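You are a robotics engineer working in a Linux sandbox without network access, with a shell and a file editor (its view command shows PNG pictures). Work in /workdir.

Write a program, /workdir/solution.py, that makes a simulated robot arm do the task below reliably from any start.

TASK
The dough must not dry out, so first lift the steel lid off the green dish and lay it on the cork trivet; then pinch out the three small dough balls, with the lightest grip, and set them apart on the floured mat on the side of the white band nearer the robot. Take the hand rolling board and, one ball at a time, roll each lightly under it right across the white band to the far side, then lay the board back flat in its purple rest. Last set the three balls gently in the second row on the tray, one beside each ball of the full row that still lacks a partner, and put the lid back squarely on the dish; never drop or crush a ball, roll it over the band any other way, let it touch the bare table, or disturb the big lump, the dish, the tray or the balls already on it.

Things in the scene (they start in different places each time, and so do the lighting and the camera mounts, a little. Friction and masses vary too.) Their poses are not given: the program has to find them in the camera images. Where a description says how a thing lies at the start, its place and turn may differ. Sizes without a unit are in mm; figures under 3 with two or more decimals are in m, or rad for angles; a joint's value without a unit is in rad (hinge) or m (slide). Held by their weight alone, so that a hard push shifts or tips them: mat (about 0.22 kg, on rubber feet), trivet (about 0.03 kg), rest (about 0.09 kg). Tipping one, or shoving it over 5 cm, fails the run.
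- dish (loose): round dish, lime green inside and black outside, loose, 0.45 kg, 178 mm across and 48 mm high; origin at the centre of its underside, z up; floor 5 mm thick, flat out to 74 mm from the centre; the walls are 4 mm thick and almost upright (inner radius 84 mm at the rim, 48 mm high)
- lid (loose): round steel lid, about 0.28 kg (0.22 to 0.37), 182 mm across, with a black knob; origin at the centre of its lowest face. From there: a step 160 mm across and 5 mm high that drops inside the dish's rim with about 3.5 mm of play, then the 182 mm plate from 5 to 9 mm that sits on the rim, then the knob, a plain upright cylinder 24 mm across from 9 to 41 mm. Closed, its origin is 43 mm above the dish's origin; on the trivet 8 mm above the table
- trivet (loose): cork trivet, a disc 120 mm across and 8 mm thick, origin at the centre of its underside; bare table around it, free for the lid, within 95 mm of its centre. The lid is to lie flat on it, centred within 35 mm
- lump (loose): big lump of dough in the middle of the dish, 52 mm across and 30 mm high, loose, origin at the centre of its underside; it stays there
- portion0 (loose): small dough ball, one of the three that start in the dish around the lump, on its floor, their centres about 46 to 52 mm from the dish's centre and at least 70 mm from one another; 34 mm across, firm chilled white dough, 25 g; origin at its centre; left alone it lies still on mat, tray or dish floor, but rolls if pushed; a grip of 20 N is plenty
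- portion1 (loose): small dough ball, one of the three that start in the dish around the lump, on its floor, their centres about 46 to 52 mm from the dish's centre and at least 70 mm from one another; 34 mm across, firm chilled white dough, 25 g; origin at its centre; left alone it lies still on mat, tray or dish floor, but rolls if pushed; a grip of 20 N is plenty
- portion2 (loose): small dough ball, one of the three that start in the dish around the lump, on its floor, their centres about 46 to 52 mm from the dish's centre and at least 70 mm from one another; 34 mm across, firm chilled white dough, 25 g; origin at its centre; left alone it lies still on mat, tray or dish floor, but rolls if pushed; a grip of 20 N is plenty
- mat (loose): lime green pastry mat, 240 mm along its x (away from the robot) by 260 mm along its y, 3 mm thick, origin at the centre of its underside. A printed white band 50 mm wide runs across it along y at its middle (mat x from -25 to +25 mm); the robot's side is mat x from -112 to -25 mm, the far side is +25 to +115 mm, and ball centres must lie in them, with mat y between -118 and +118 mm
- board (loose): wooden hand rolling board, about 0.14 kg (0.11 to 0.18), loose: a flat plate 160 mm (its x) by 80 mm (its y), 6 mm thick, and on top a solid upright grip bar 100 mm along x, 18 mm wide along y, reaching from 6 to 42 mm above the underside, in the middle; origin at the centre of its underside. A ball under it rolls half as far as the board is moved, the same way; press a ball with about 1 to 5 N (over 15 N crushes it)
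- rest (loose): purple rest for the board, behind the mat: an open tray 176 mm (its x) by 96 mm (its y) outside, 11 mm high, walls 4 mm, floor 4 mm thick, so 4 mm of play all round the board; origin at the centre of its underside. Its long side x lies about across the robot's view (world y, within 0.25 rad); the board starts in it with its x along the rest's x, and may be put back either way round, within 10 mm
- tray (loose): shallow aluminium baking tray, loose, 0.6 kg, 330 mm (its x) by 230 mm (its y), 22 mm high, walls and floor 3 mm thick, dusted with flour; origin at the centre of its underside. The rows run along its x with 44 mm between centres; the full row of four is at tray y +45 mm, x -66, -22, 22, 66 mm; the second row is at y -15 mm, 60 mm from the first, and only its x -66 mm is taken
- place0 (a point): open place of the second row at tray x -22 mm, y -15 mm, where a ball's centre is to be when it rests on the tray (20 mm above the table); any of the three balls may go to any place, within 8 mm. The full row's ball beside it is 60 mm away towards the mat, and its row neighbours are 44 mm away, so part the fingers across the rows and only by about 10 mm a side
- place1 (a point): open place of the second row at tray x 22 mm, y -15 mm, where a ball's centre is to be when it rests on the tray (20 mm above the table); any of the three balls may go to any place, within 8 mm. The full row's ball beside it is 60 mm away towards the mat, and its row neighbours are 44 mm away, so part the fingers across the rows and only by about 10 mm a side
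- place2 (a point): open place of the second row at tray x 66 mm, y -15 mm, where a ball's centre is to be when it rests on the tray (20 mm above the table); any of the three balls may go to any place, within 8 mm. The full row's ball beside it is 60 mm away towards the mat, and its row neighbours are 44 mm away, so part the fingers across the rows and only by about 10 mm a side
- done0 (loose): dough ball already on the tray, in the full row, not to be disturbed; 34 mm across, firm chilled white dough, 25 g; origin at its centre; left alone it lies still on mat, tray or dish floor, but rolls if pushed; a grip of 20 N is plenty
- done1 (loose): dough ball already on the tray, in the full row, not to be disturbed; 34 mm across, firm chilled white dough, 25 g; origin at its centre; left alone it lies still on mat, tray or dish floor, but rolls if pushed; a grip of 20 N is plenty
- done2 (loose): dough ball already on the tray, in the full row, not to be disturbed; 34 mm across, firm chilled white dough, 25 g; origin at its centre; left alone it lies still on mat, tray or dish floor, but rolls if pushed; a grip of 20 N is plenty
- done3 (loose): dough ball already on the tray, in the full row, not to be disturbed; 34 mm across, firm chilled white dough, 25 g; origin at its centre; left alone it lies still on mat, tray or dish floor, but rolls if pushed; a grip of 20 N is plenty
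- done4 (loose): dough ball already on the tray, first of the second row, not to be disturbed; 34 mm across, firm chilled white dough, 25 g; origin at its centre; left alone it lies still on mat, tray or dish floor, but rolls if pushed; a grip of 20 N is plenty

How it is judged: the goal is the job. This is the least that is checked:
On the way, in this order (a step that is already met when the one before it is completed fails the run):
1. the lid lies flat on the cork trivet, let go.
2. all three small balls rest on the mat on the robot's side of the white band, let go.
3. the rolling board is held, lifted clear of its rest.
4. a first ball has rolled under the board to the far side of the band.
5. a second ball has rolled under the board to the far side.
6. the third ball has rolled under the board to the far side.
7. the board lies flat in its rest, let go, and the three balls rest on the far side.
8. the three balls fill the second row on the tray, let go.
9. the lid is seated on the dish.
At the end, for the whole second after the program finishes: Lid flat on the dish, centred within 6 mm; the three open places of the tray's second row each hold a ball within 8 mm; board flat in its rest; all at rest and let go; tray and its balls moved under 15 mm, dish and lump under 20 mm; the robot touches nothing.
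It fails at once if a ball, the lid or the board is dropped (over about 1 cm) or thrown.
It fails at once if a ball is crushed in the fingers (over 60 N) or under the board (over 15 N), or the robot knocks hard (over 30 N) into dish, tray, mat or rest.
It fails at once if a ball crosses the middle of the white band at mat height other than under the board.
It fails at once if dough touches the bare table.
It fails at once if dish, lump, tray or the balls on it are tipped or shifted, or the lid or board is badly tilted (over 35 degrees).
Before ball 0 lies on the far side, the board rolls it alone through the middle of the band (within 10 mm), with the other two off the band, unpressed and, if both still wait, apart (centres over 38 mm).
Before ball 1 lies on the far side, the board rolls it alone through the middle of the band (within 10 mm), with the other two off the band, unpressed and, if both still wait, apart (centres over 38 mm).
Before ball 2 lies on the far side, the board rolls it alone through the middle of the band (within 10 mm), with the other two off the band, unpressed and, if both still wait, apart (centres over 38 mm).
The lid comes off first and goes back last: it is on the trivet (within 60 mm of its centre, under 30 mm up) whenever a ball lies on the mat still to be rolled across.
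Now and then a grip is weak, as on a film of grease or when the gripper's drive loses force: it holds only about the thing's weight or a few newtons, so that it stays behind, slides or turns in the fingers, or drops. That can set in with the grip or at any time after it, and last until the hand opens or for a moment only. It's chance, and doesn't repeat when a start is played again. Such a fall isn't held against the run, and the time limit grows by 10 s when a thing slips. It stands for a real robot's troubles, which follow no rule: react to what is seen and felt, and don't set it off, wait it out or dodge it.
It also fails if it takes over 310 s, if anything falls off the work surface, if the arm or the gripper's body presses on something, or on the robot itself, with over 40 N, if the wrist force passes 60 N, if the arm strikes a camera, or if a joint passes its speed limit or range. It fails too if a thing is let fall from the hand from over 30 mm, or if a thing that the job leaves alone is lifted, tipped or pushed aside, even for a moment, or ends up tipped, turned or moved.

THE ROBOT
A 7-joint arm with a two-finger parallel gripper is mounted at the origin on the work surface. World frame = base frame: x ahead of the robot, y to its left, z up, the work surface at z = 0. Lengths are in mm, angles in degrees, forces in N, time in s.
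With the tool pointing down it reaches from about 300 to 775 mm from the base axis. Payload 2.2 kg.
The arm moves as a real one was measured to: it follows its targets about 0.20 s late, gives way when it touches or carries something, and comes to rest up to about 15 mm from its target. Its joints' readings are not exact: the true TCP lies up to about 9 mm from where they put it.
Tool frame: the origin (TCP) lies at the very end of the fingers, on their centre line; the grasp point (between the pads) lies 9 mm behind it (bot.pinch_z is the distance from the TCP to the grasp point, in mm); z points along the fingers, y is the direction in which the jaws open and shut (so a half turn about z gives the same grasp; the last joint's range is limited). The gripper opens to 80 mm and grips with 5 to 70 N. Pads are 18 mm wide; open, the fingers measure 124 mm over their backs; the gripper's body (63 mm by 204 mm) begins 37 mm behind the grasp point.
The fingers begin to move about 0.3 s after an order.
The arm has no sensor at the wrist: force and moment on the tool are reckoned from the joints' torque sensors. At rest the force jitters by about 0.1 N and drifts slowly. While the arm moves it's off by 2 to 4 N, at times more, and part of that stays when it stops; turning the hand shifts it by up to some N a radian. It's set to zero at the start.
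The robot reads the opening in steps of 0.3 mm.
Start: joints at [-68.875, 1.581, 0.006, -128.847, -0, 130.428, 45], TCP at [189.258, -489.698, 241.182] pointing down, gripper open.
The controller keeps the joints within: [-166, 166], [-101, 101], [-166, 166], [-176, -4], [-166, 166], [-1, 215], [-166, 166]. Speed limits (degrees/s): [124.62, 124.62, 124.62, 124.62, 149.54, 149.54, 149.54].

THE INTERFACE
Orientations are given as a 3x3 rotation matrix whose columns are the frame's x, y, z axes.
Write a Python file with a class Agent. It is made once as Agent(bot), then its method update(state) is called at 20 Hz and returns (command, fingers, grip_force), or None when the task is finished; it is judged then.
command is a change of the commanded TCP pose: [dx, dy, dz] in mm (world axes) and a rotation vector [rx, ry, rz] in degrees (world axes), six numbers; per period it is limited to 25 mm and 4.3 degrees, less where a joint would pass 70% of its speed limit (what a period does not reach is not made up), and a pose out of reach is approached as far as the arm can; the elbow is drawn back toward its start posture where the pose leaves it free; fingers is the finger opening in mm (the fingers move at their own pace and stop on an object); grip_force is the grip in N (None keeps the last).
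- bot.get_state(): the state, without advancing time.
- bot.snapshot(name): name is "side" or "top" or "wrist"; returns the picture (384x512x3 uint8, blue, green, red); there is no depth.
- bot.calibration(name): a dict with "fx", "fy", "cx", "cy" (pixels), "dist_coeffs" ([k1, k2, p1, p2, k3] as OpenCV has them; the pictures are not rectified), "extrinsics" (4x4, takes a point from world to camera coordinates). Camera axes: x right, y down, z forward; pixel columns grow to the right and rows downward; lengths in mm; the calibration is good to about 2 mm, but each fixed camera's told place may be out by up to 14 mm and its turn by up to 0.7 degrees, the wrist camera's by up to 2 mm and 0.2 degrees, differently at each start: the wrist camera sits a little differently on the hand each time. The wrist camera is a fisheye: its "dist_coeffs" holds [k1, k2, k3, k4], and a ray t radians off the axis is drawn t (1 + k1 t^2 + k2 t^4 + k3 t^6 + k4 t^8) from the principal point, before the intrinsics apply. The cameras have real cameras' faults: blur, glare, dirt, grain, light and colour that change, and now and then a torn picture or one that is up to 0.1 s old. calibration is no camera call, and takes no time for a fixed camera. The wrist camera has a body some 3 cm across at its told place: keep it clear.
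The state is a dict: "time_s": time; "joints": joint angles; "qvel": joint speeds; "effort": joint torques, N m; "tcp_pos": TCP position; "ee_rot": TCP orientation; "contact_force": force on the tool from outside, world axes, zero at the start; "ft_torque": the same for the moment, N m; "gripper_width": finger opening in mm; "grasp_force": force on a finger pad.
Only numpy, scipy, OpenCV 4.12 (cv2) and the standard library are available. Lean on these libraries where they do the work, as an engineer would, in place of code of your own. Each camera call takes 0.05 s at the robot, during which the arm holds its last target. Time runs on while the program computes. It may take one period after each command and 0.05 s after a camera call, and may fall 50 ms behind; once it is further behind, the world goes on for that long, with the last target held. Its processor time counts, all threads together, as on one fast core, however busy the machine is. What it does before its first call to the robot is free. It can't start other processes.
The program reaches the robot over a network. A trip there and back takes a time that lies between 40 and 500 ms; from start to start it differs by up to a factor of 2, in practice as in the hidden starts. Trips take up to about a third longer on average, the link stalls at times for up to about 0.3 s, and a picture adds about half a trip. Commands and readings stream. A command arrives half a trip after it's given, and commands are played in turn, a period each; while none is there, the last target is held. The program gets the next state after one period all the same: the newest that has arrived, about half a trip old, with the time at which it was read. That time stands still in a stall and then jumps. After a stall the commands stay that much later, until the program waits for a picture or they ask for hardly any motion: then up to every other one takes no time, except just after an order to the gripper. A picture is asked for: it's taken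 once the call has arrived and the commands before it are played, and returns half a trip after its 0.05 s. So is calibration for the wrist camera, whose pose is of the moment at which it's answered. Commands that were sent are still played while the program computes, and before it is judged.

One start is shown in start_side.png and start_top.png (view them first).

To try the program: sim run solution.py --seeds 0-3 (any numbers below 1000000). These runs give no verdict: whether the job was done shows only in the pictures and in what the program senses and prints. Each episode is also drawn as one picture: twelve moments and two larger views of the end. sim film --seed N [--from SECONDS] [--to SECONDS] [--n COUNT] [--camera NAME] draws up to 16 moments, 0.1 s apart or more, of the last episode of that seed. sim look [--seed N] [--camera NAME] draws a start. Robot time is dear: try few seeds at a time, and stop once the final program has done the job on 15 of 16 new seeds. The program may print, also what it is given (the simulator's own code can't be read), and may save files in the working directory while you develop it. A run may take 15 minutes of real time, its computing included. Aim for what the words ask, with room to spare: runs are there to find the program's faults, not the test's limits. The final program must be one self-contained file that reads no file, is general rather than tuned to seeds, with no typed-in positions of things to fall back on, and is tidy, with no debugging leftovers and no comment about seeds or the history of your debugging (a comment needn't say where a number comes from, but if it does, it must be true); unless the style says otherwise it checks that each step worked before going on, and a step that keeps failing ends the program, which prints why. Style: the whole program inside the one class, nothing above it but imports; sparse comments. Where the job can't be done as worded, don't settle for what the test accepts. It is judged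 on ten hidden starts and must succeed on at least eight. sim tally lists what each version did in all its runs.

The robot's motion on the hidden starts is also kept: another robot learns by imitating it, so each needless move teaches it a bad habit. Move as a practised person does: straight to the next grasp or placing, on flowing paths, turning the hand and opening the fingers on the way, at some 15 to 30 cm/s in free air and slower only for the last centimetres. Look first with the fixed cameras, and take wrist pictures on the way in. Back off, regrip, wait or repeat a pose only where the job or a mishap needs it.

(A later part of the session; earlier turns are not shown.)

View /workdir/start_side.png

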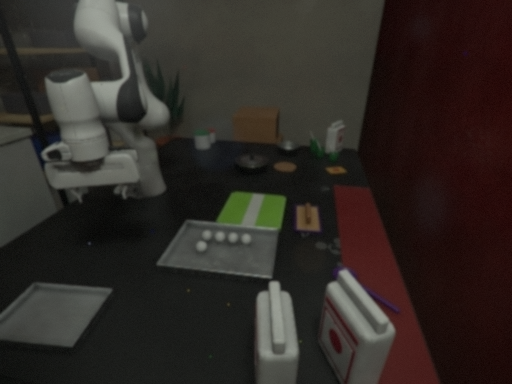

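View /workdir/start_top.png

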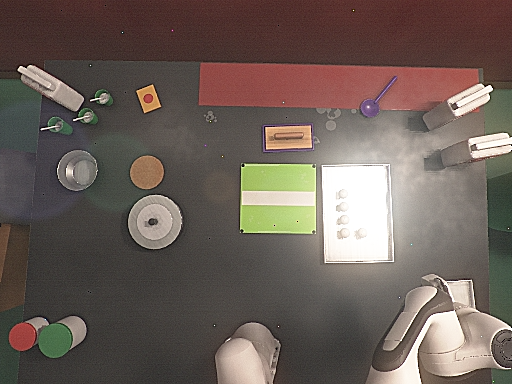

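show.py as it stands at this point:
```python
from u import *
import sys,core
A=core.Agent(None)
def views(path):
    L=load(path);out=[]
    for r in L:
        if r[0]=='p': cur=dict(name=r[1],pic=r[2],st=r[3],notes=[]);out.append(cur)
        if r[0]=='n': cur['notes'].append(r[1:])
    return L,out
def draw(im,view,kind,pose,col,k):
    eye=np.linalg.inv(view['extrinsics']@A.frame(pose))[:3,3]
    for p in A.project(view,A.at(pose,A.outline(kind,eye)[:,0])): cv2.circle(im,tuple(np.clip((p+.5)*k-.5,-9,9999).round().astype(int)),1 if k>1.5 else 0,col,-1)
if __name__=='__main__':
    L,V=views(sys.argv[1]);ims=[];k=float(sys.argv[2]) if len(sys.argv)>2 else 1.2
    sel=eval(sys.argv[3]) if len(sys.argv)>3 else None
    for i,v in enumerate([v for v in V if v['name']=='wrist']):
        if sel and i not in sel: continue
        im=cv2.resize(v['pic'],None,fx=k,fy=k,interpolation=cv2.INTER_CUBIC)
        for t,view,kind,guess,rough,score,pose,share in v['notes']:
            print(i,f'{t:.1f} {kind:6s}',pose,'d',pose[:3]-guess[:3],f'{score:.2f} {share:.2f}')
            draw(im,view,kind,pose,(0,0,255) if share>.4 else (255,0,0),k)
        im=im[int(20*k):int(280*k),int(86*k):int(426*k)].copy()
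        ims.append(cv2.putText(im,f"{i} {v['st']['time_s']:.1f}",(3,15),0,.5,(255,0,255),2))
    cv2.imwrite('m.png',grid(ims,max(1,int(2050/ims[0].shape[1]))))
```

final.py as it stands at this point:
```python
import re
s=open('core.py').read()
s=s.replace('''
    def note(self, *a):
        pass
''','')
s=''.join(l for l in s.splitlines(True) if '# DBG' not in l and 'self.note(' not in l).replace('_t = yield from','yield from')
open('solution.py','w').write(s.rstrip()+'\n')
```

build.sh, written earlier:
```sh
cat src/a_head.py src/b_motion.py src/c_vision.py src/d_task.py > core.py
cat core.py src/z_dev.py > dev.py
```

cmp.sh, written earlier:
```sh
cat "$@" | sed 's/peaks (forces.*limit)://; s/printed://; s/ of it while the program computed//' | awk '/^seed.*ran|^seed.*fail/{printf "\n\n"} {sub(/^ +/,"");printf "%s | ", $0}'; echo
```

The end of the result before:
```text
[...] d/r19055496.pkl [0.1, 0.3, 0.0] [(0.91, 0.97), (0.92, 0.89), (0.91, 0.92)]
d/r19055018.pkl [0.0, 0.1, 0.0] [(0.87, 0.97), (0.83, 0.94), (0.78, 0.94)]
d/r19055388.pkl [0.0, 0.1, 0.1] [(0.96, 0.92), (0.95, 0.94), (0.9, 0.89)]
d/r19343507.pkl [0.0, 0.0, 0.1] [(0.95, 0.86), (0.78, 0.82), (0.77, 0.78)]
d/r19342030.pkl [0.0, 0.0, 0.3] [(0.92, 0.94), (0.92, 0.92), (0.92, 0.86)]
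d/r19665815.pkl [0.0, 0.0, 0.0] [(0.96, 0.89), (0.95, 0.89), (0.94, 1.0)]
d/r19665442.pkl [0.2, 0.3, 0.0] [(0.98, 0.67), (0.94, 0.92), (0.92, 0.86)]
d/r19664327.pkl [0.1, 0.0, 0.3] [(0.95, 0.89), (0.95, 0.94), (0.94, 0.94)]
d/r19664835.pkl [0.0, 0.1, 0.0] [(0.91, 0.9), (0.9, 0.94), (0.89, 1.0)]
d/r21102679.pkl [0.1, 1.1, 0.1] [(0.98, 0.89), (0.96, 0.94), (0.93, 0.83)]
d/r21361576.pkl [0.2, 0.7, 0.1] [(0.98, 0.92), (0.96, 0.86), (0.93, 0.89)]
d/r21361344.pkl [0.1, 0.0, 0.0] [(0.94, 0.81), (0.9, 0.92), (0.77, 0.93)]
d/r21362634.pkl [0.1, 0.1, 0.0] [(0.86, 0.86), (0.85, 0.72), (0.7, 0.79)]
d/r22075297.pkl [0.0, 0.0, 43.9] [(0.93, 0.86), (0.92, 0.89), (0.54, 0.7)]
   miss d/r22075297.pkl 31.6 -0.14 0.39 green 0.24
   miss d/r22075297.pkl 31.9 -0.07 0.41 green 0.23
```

```bash
cd /workdir; cat > dv2.py <<'E'
from show import *
ims=[]
for p in ['d/r17519988.pkl','d/r16226112.pkl','d/r21102679.pkl']:
    L,V=views(p)
    for v in V:
        if v['name']!='wrist': continue
        ns=[n for n in v['notes'] if len(n)==8]
        dn=[n for n in ns if n[2]=='dish']; bs=[n for n in ns if n[2]=='ball']
        if dn and len(bs)==3:
            vw=dn[0][1];A.state=v['st'];A.wrist=dict(vw,extrinsics=vw['extrinsics']@vw['hand'])
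            view=A.wrist_view(v['pic'],vw['hand']);A.dish=dn[0][3].copy()
            N=[];A.note=lambda *a:N.append(a)
            r=A.look_into_dish(view);k=5
            im=cv2.resize(v['pic'],None,fx=k,fy=k,interpolation=cv2.INTER_CUBIC)
            for b in bs: draw(im,vw,'ball',b[6],(255,0,0),k)
            for b in r: draw(im,view,'ball',b,(0,0,255),k)
            print([n[3][:2] for n in N[1:]],[b[:2] for b in r],[b[6][:2] for b in bs])
            ims.append(im[130*k:260*k,190*k:325*k])
cv2.imwrite('m.png',grid(ims,3))
E
python3 dv2.py
```

View /workdir/m.png

```text
[array([442.1, 301.4]), array([364.1, 263.4]), array([368.1, 343.4])] [array([442.2, 301.2]), array([368.5, 264.8]), array([368.5, 344.1])] [array([442.3, 301.2]), array([364.1, 264.1]), array([368.4, 344. ])]
[array([359.4, 276.5]), array([423.4, 328.5]), array([445.4, 244.5])] [array([359.7, 275.2]), array([423.5, 328.2]), array([446.4, 245.4])] [array([356.9, 274.7]), array([422.3, 329.8]), array([446.4, 245.2])]
[array([418.1, 318.2]), array([334.1, 304.2]), array([368.1, 388.2])] [array([418.8, 317.2]), array([333.1, 304.1]), array([368.2, 388.2])] [array([418.7, 317.2]), array([334.2, 304.2]), array([368.1, 388.2])]
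```

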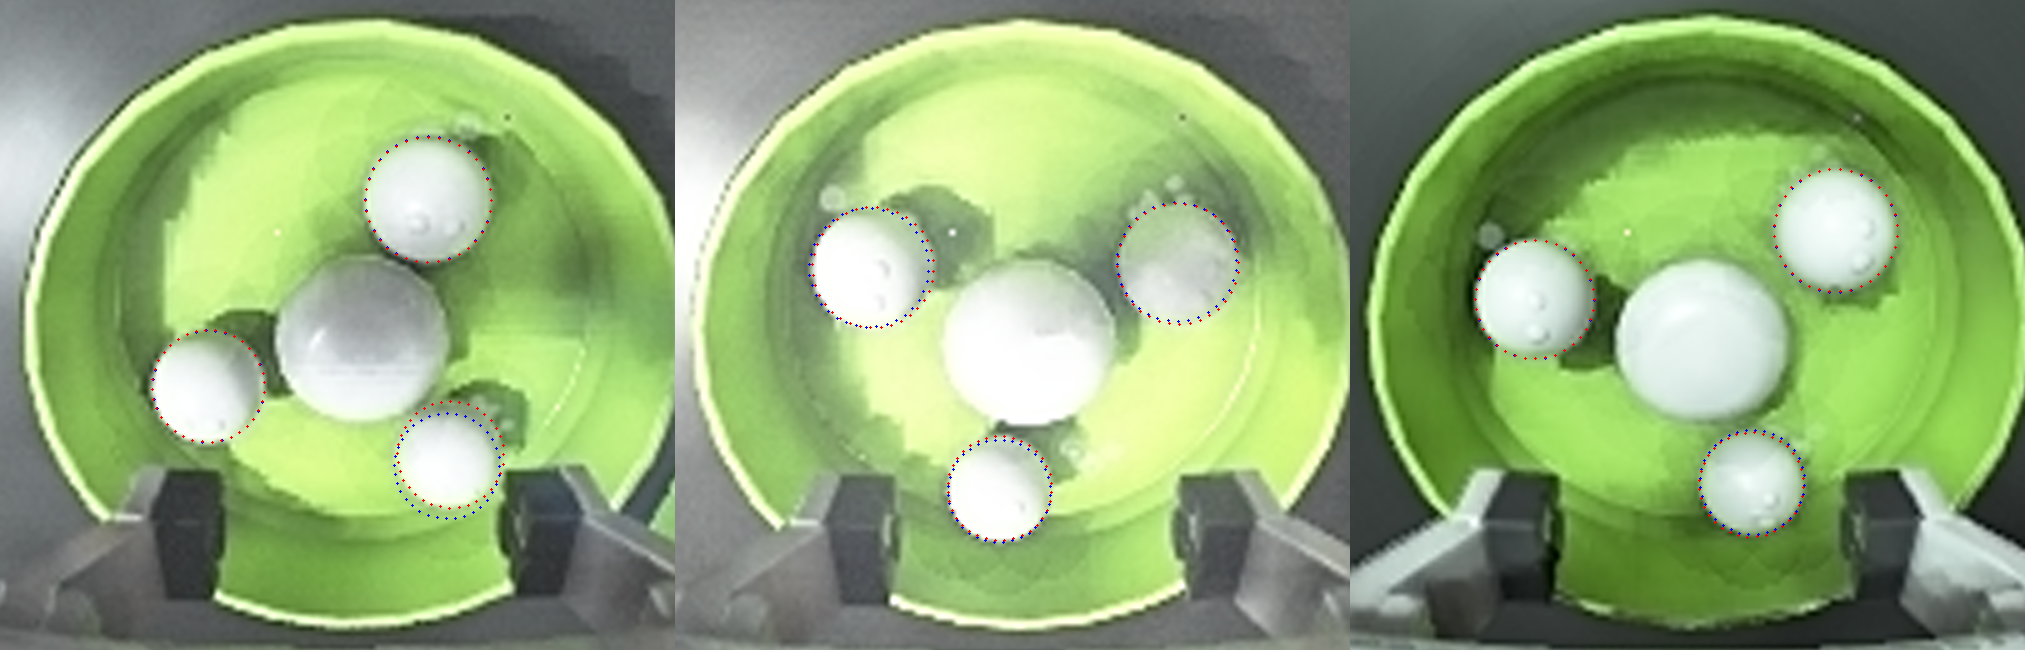

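```bash
cd /workdir; sh build.sh; python3 final.py; awk 'length>120' solution.py; python3 -m pyflakes solution.py; grep -n "shows_green" solution.py; sim run solution.py --seeds 200,300-303 > f300.txt; sh cmp.sh f300.txt; sim tally | tail -1
```

```text


seed 200: ran (105.73 s, 0.64 s) | {'wrist_N': 4.83, 'joint_speed': 0.54} |  | weak grip, taking it afresh | weak grip, taking it afresh | done: balls within 2.6 mm of their places, lid 1.1 mm off | 

seed 300: ran (101.67 s, 0.42 s) | {'wrist_N': 3.95, 'joint_speed': 0.51} |  | done: balls within 1.9 mm of their places, lid 1.4 mm off | 

seed 301: ran (99.67 s, 0.89 s) | {'wrist_N': 4.58, 'joint_speed': 0.51} |  | done: balls within 2.3 mm of their places, lid 2.1 mm off | 

seed 302: ran (104.09 s, 0.62 s) | {'wrist_N': 4.29, 'joint_speed': 0.51} |  | done: balls within 1.6 mm of their places, lid 0.8 mm off | 

seed 303: ran (100.99 s, 0.47 s) | {'wrist_N': 4.78, 'joint_speed': 0.53} |  | done: balls within 1.6 mm of their places, lid 0.6 mm off | seed 200 drawn, picture: /workdir/pics/film_73_200.png | seed 300 drawn, picture: /workdir/pics/film_73_300.png | seed 301 drawn, picture: /workdir/pics/film_73_301.png | seed 302 drawn, picture: /workdir/pics/film_73_302.png | seed 303 drawn, picture: /workdir/pics/film_73_303.png | 5 run | 
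version 30, solution.py as it stands: 5 runs, on seeds 200,300-303; peak wrist force 5 N, highest fall 1 mm, largest shift of a thing to be left alone 0 mm
```

```bash
cd /workdir; sim run solution.py --seeds 304-307 > f304.txt; sh cmp.sh f304.txt; sim tally | tail -1
```

```bash
cd /workdir; sim run solution.py --seeds 308-311 > f308.txt; sh cmp.sh f308.txt; sim tally | tail -1
```

```text


seed 304: ran (98.1 s, 0.38 s) | {'wrist_N': 4.85, 'joint_speed': 0.54} |  | done: balls within 2.8 mm of their places, lid 1.2 mm off | 

seed 305: ran (102.02 s, 0.68 s) | {'wrist_N': 4.5, 'joint_speed': 0.5} |  | done: balls within 1.9 mm of their places, lid 0.9 mm off | 

seed 306: ran (103.08 s, 0.57 s) | {'wrist_N': 4.18, 'joint_speed': 0.55} |  | done: balls within 2.6 mm of their places, lid 2.0 mm off | 

seed 307: ran (101.63 s, 0.61 s) | {'wrist_N': 4.47, 'joint_speed': 0.54} |  | weak grip, taking it afresh | done: balls within 4.2 mm of their places, lid 0.7 mm off | seed 304 drawn, picture: /workdir/pics/film_77_304.png | seed 305 drawn, picture: /workdir/pics/film_77_305.png | seed 306 drawn, picture: /workdir/pics/film_77_306.png | seed 307 drawn, picture: /workdir/pics/film_77_307.png | 4 run | 
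version 30, solution.py as it stands: 9 runs, on seeds 200,300-307; peak wrist force 5 N, highest fall 1 mm, largest shift of a thing to be left alone 1 mm
```

```text


seed 308: ran (98.73 s, 0.59 s) | {'wrist_N': 4.29, 'joint_speed': 0.53} |  | done: balls within 3.9 mm of their places, lid 1.7 mm off | 

seed 309: ran (101.79 s, 0.6 s) | {'wrist_N': 4.28, 'joint_speed': 0.5} |  | weak grip, taking it afresh | done: balls within 0.4 mm of their places, lid 1.9 mm off | 

seed 310: ran (99.17 s, 0.36 s) | {'wrist_N': 4.5, 'joint_speed': 0.54} |  | done: balls within 2.0 mm of their places, lid 1.3 mm off | 

seed 311: ran (102.45 s, 0.71 s) | {'wrist_N': 4.31, 'joint_speed': 0.55} |  | weak grip, taking it afresh | done: balls within 2.7 mm of their places, lid 0.7 mm off | seed 308 drawn, picture: /workdir/pics/film_81_308.png | seed 309 drawn, picture: /workdir/pics/film_81_309.png | seed 310 drawn, picture: /workdir/pics/film_81_310.png | seed 311 drawn, picture: /workdir/pics/film_81_311.png | 4 run | 
version 30, solution.py as it stands: 13 runs, on seeds 200,300-311; peak wrist force 5 N, highest fall 1 mm, largest shift of a thing to be left alone 1 mm
```

```bash
cd /workdir; sim run solution.py --seeds 312-315 > f312.txt; sh cmp.sh f312.txt; sim tally | tail -1; cat ends.py; python3 ends.py 300 301 302 303 304 305 306 307; cp m.png e1.png; python3 ends.py 308 309 310 311 312 313 314 315; cp m.png e2.png
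```

```text


seed 312: ran (99.2 s, 0.77 s) | {'wrist_N': 4.74, 'joint_speed': 0.51} |  | done: balls within 1.9 mm of their places, lid 2.1 mm off | 

seed 313: ran (104.4 s, 0.48 s) | {'wrist_N': 4.19, 'joint_speed': 0.56} |  | weak grip, taking it afresh | weak grip, taking it afresh | done: balls within 3.2 mm of their places, lid 0.7 mm off | 

seed 314: ran (101.65 s, 0.63 s) | {'wrist_N': 4.2, 'joint_speed': 0.53} |  | weak grip, taking it afresh | done: balls within 1.7 mm of their places, lid 1.2 mm off | 

seed 315: ran (105.9 s, 0.56 s) | {'wrist_N': 4.16, 'joint_speed': 0.51} |  | weak grip, taking it afresh | weak grip, taking it afresh | done: balls within 2.0 mm of their places, lid 0.8 mm off | seed 312 drawn, picture: /workdir/pics/film_85_312.png | seed 313 drawn, picture: /workdir/pics/film_85_313.png | seed 314 drawn, picture: /workdir/pics/film_85_314.png | seed 315 drawn, picture: /workdir/pics/film_85_315.png | 4 run | 
version 30, solution.py as it stands: 17 runs, on seeds 200,300-315; peak wrist force 5 N, highest fall 1 mm, largest shift of a thing to be left alone 1 mm
import cv2,glob,sys,os,numpy as np
ims=[]
for s in sys.argv[1:]:
    p=max(glob.glob(f'pics/film_*_{s}.png'),key=os.path.getmtime);im=cv2.imread(p)
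    ims.append(cv2.putText(im[675:].copy(),s,(10,60),0,1,(255,0,255),2))
while len(ims)%2: ims.append(ims[0]*0)
cv2.imwrite('m.png',cv2.resize(np.vstack([np.hstack(ims[i:i+2]) for i in range(0,len(ims),2)]),None,fx=.85,fy=.85,interpolation=cv2.INTER_AREA))
```

View /workdir/e1.png

View /workdir/e2.png

```bash
cd /workdir; sim tally; grep -n "#" solution.py; grep -n "print(\|open(" solution.py; head -8 solution.py; tail -22 solution.py
```

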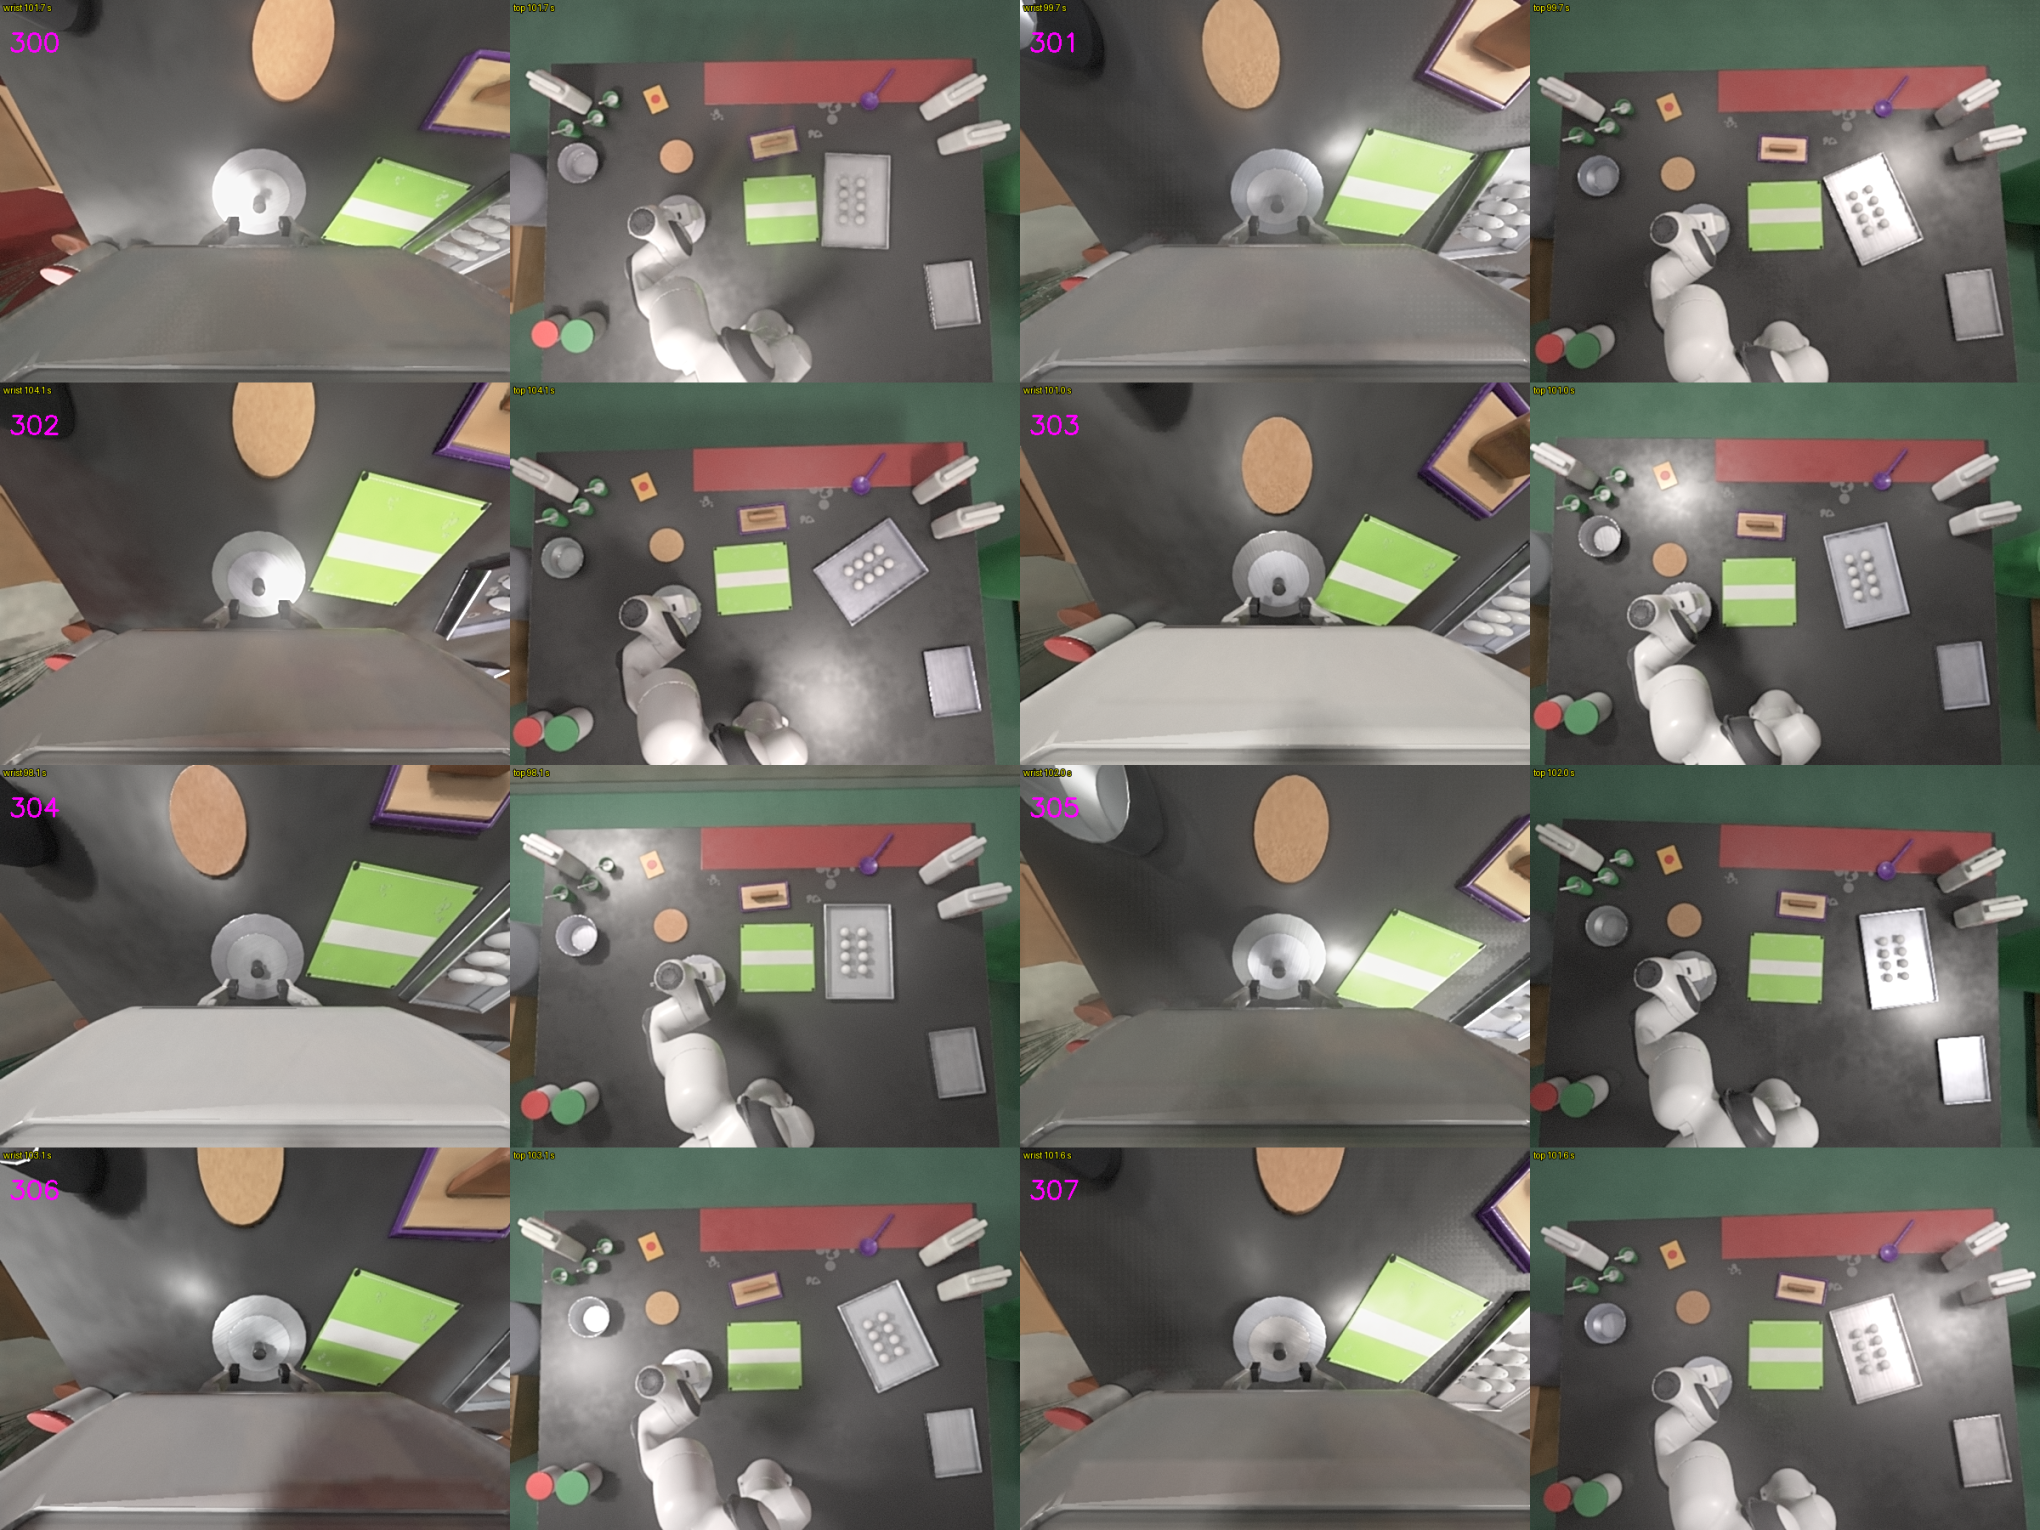

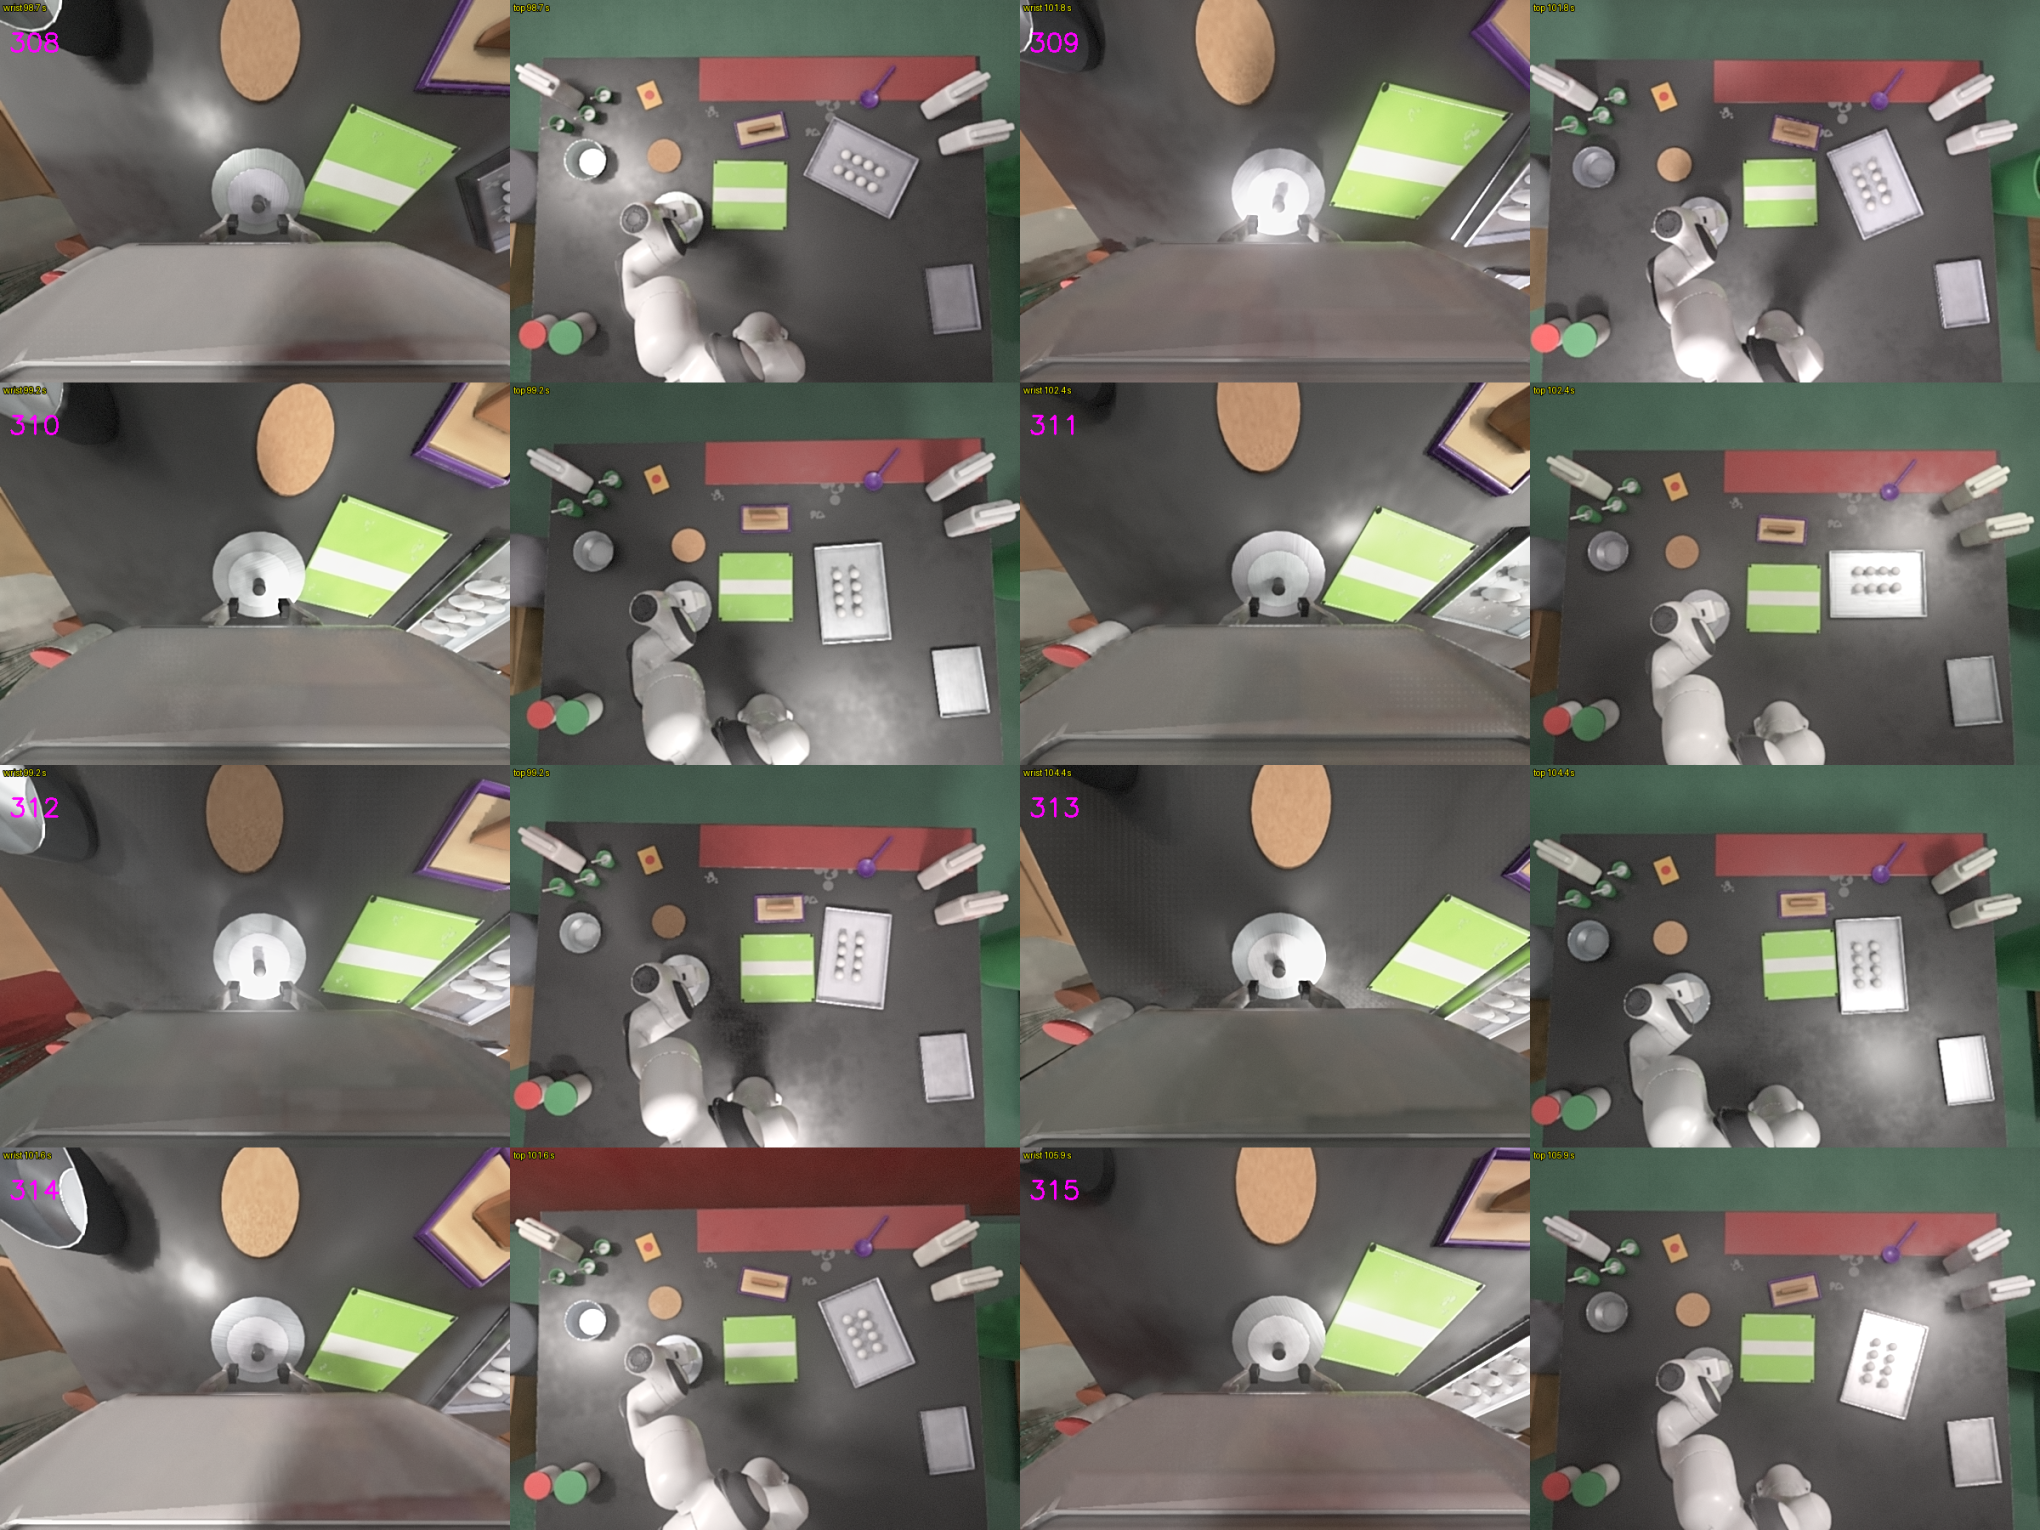

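```text
versions 1-18: 28 runs
version 19, inj17.py: 1 runs, on seeds 17; peak wrist force 5 N, highest fall 42 mm, largest shift of a thing to be left alone 0 mm
version 20, inj14.py: 1 runs, on seeds 14; peak wrist force 4 N, highest fall 1 mm, largest shift of a thing to be left alone 0 mm
version 21, inj18.py: 1 runs, on seeds 18; peak wrist force 17 N, highest fall 36 mm, largest shift of a thing to be left alone 0 mm
version 22, inj16.py: 1 runs, on seeds 16; peak wrist force 6 N, highest fall 38 mm, largest shift of a thing to be left alone 1 mm
version 23, dev.py: 4 runs, on seeds 19-22; peak wrist force 5 N, highest fall 0 mm, largest shift of a thing to be left alone 0 mm
version 24, solution.py: 16 runs, on seeds 100-115; peak wrist force 8 N, highest fall 8 mm, largest shift of a thing to be left alone 70 mm
version 25, solution.py: 3 runs, on seeds 12,44,100; peak wrist force 5 N, highest fall 0 mm, largest shift of a thing to be left alone 8 mm
version 26, dev.py: 1 runs, on seeds 44; peak wrist force 4 N, highest fall 0 mm, largest shift of a thing to be left alone 8 mm
version 27, dev.py: 3 runs, on seeds 44,62,113; peak wrist force 5 N, highest fall 0 mm, largest shift of a thing to be left alone 0 mm
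version 28, solution.py: 8 runs, on seeds 200-207; peak wrist force 5 N, highest fall 0 mm, largest shift of a thing to be left alone 0 mm
version 29, dev.py: 1 runs, on seeds 200; peak wrist force 6 N, highest fall 0 mm, largest shift of a thing to be left alone 0 mm
version 30, solution.py as it stands: 17 runs, on seeds 200,300-315; peak wrist force 5 N, highest fall 1 mm, largest shift of a thing to be left alone 1 mm
24:    # Visible outline, its height above the origin, and the grid cell to search with.
28:    # How far each part of the pose of a thing between the fingers may be off.
30:    # Mat y of the rolling lanes; mat x where a roll starts and ends.
36:    # Height of the TCP above the origin of the thing it grips.
38:    # That height, the width and force of the grip, and the weight.
41:    # Arm links (a, d in m, alpha), and a model of the arm's springs, dampers and friction in SI units.
51:    # Range of the hand's yaw about its bearing from the base.
66:    # ---- poses
134:    # ---- motion
330:    # ---- fingers
386:    # ---- pictures
411:        # The sensor draws the brightest glare black.
578:        # The thing lies level, so the fitted tilt is taken out, about the point under the hand.
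641:            # A spot of glare is round too, but fades instead of ending.
682:    # ---- the scene
744:            # Spots where the fingers closed on nothing.
813:            # It may only have slid down in the fingers.
823:    # ---- the lid
839:            # The top camera's error at the lid holds roughly for the rest of the scene.
891:    # ---- the balls
940:            # The farther from the hand, the rougher the measurement.
1017:        # The fingers centre what they grip, so the sideways part of a measured hold is the camera's error.
1030:        # Strays that block the lanes come first, then the ball that needs the least turn of the hand.
1064:        # The tray is measured over the middle place; over the last one the whole row is in view.
1103:    # ---- the board
1154:        # The board moves twice as far as the ball, which passes under its middle half way.
1190:        # A board that has swung in the fingers needs more room.
1197:    # ---- the job
63:            print("stopped:", reason)
354:            print("weak grip, taking it afresh")
732:                print("lost the grip while trying to", what)
816:            print(f"the {kind} caught on the rim")
1159:            print("the board is loose in the fingers")
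1167:        print("the board lost the ball")
1214:        print(f"done: balls within {worst:.1f} mm of their places, lid {self.gap(self.lid, self.lid_home):.1f} mm off")
import cv2
import numpy as np
from scipy.optimize import least_squares
from scipy.spatial.transform import Rotation


class Agent:
    """Lid off, three dough balls to the mat, rolled across the band, onto the tray, lid on.
        self.board_home = yield from self.seat("board")
        yield from self.release(42)
        self.board = self.level(seat, 0, seat[3])

    # ---- the job

    def run(self):
        self.start_motion()
        self.dish = self.handling = None
        self.seats = {}
        self.balls, self.ruled_out, self.row_votes = [], [], 0
        self.astray, self.measured, self.rolled = set(), set(), set()
        self.board_home = self.serving = self.closed = False
        self.just_seen = True
        yield from self.survey()
        yield from self.keep_at("lay the lid on the trivet", lambda: self.balls, self.open_dish)
        yield from self.roll_all()
        yield from self.keep_at("fill the second row", lambda: len(self.placed()) == 3, self.ball_to_tray, 3)
        yield from self.keep_at("put the lid back", lambda: self.closed, self.close_dish, 2)
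        places = self.at(self.tray, self.PLACES)
        worst = max(self.gap(self.balls[i], places[n]) for i, n in self.placed().items())
        print(f"done: balls within {worst:.1f} mm of their places, lid {self.gap(self.lid, self.lid_home):.1f} mm off")
```

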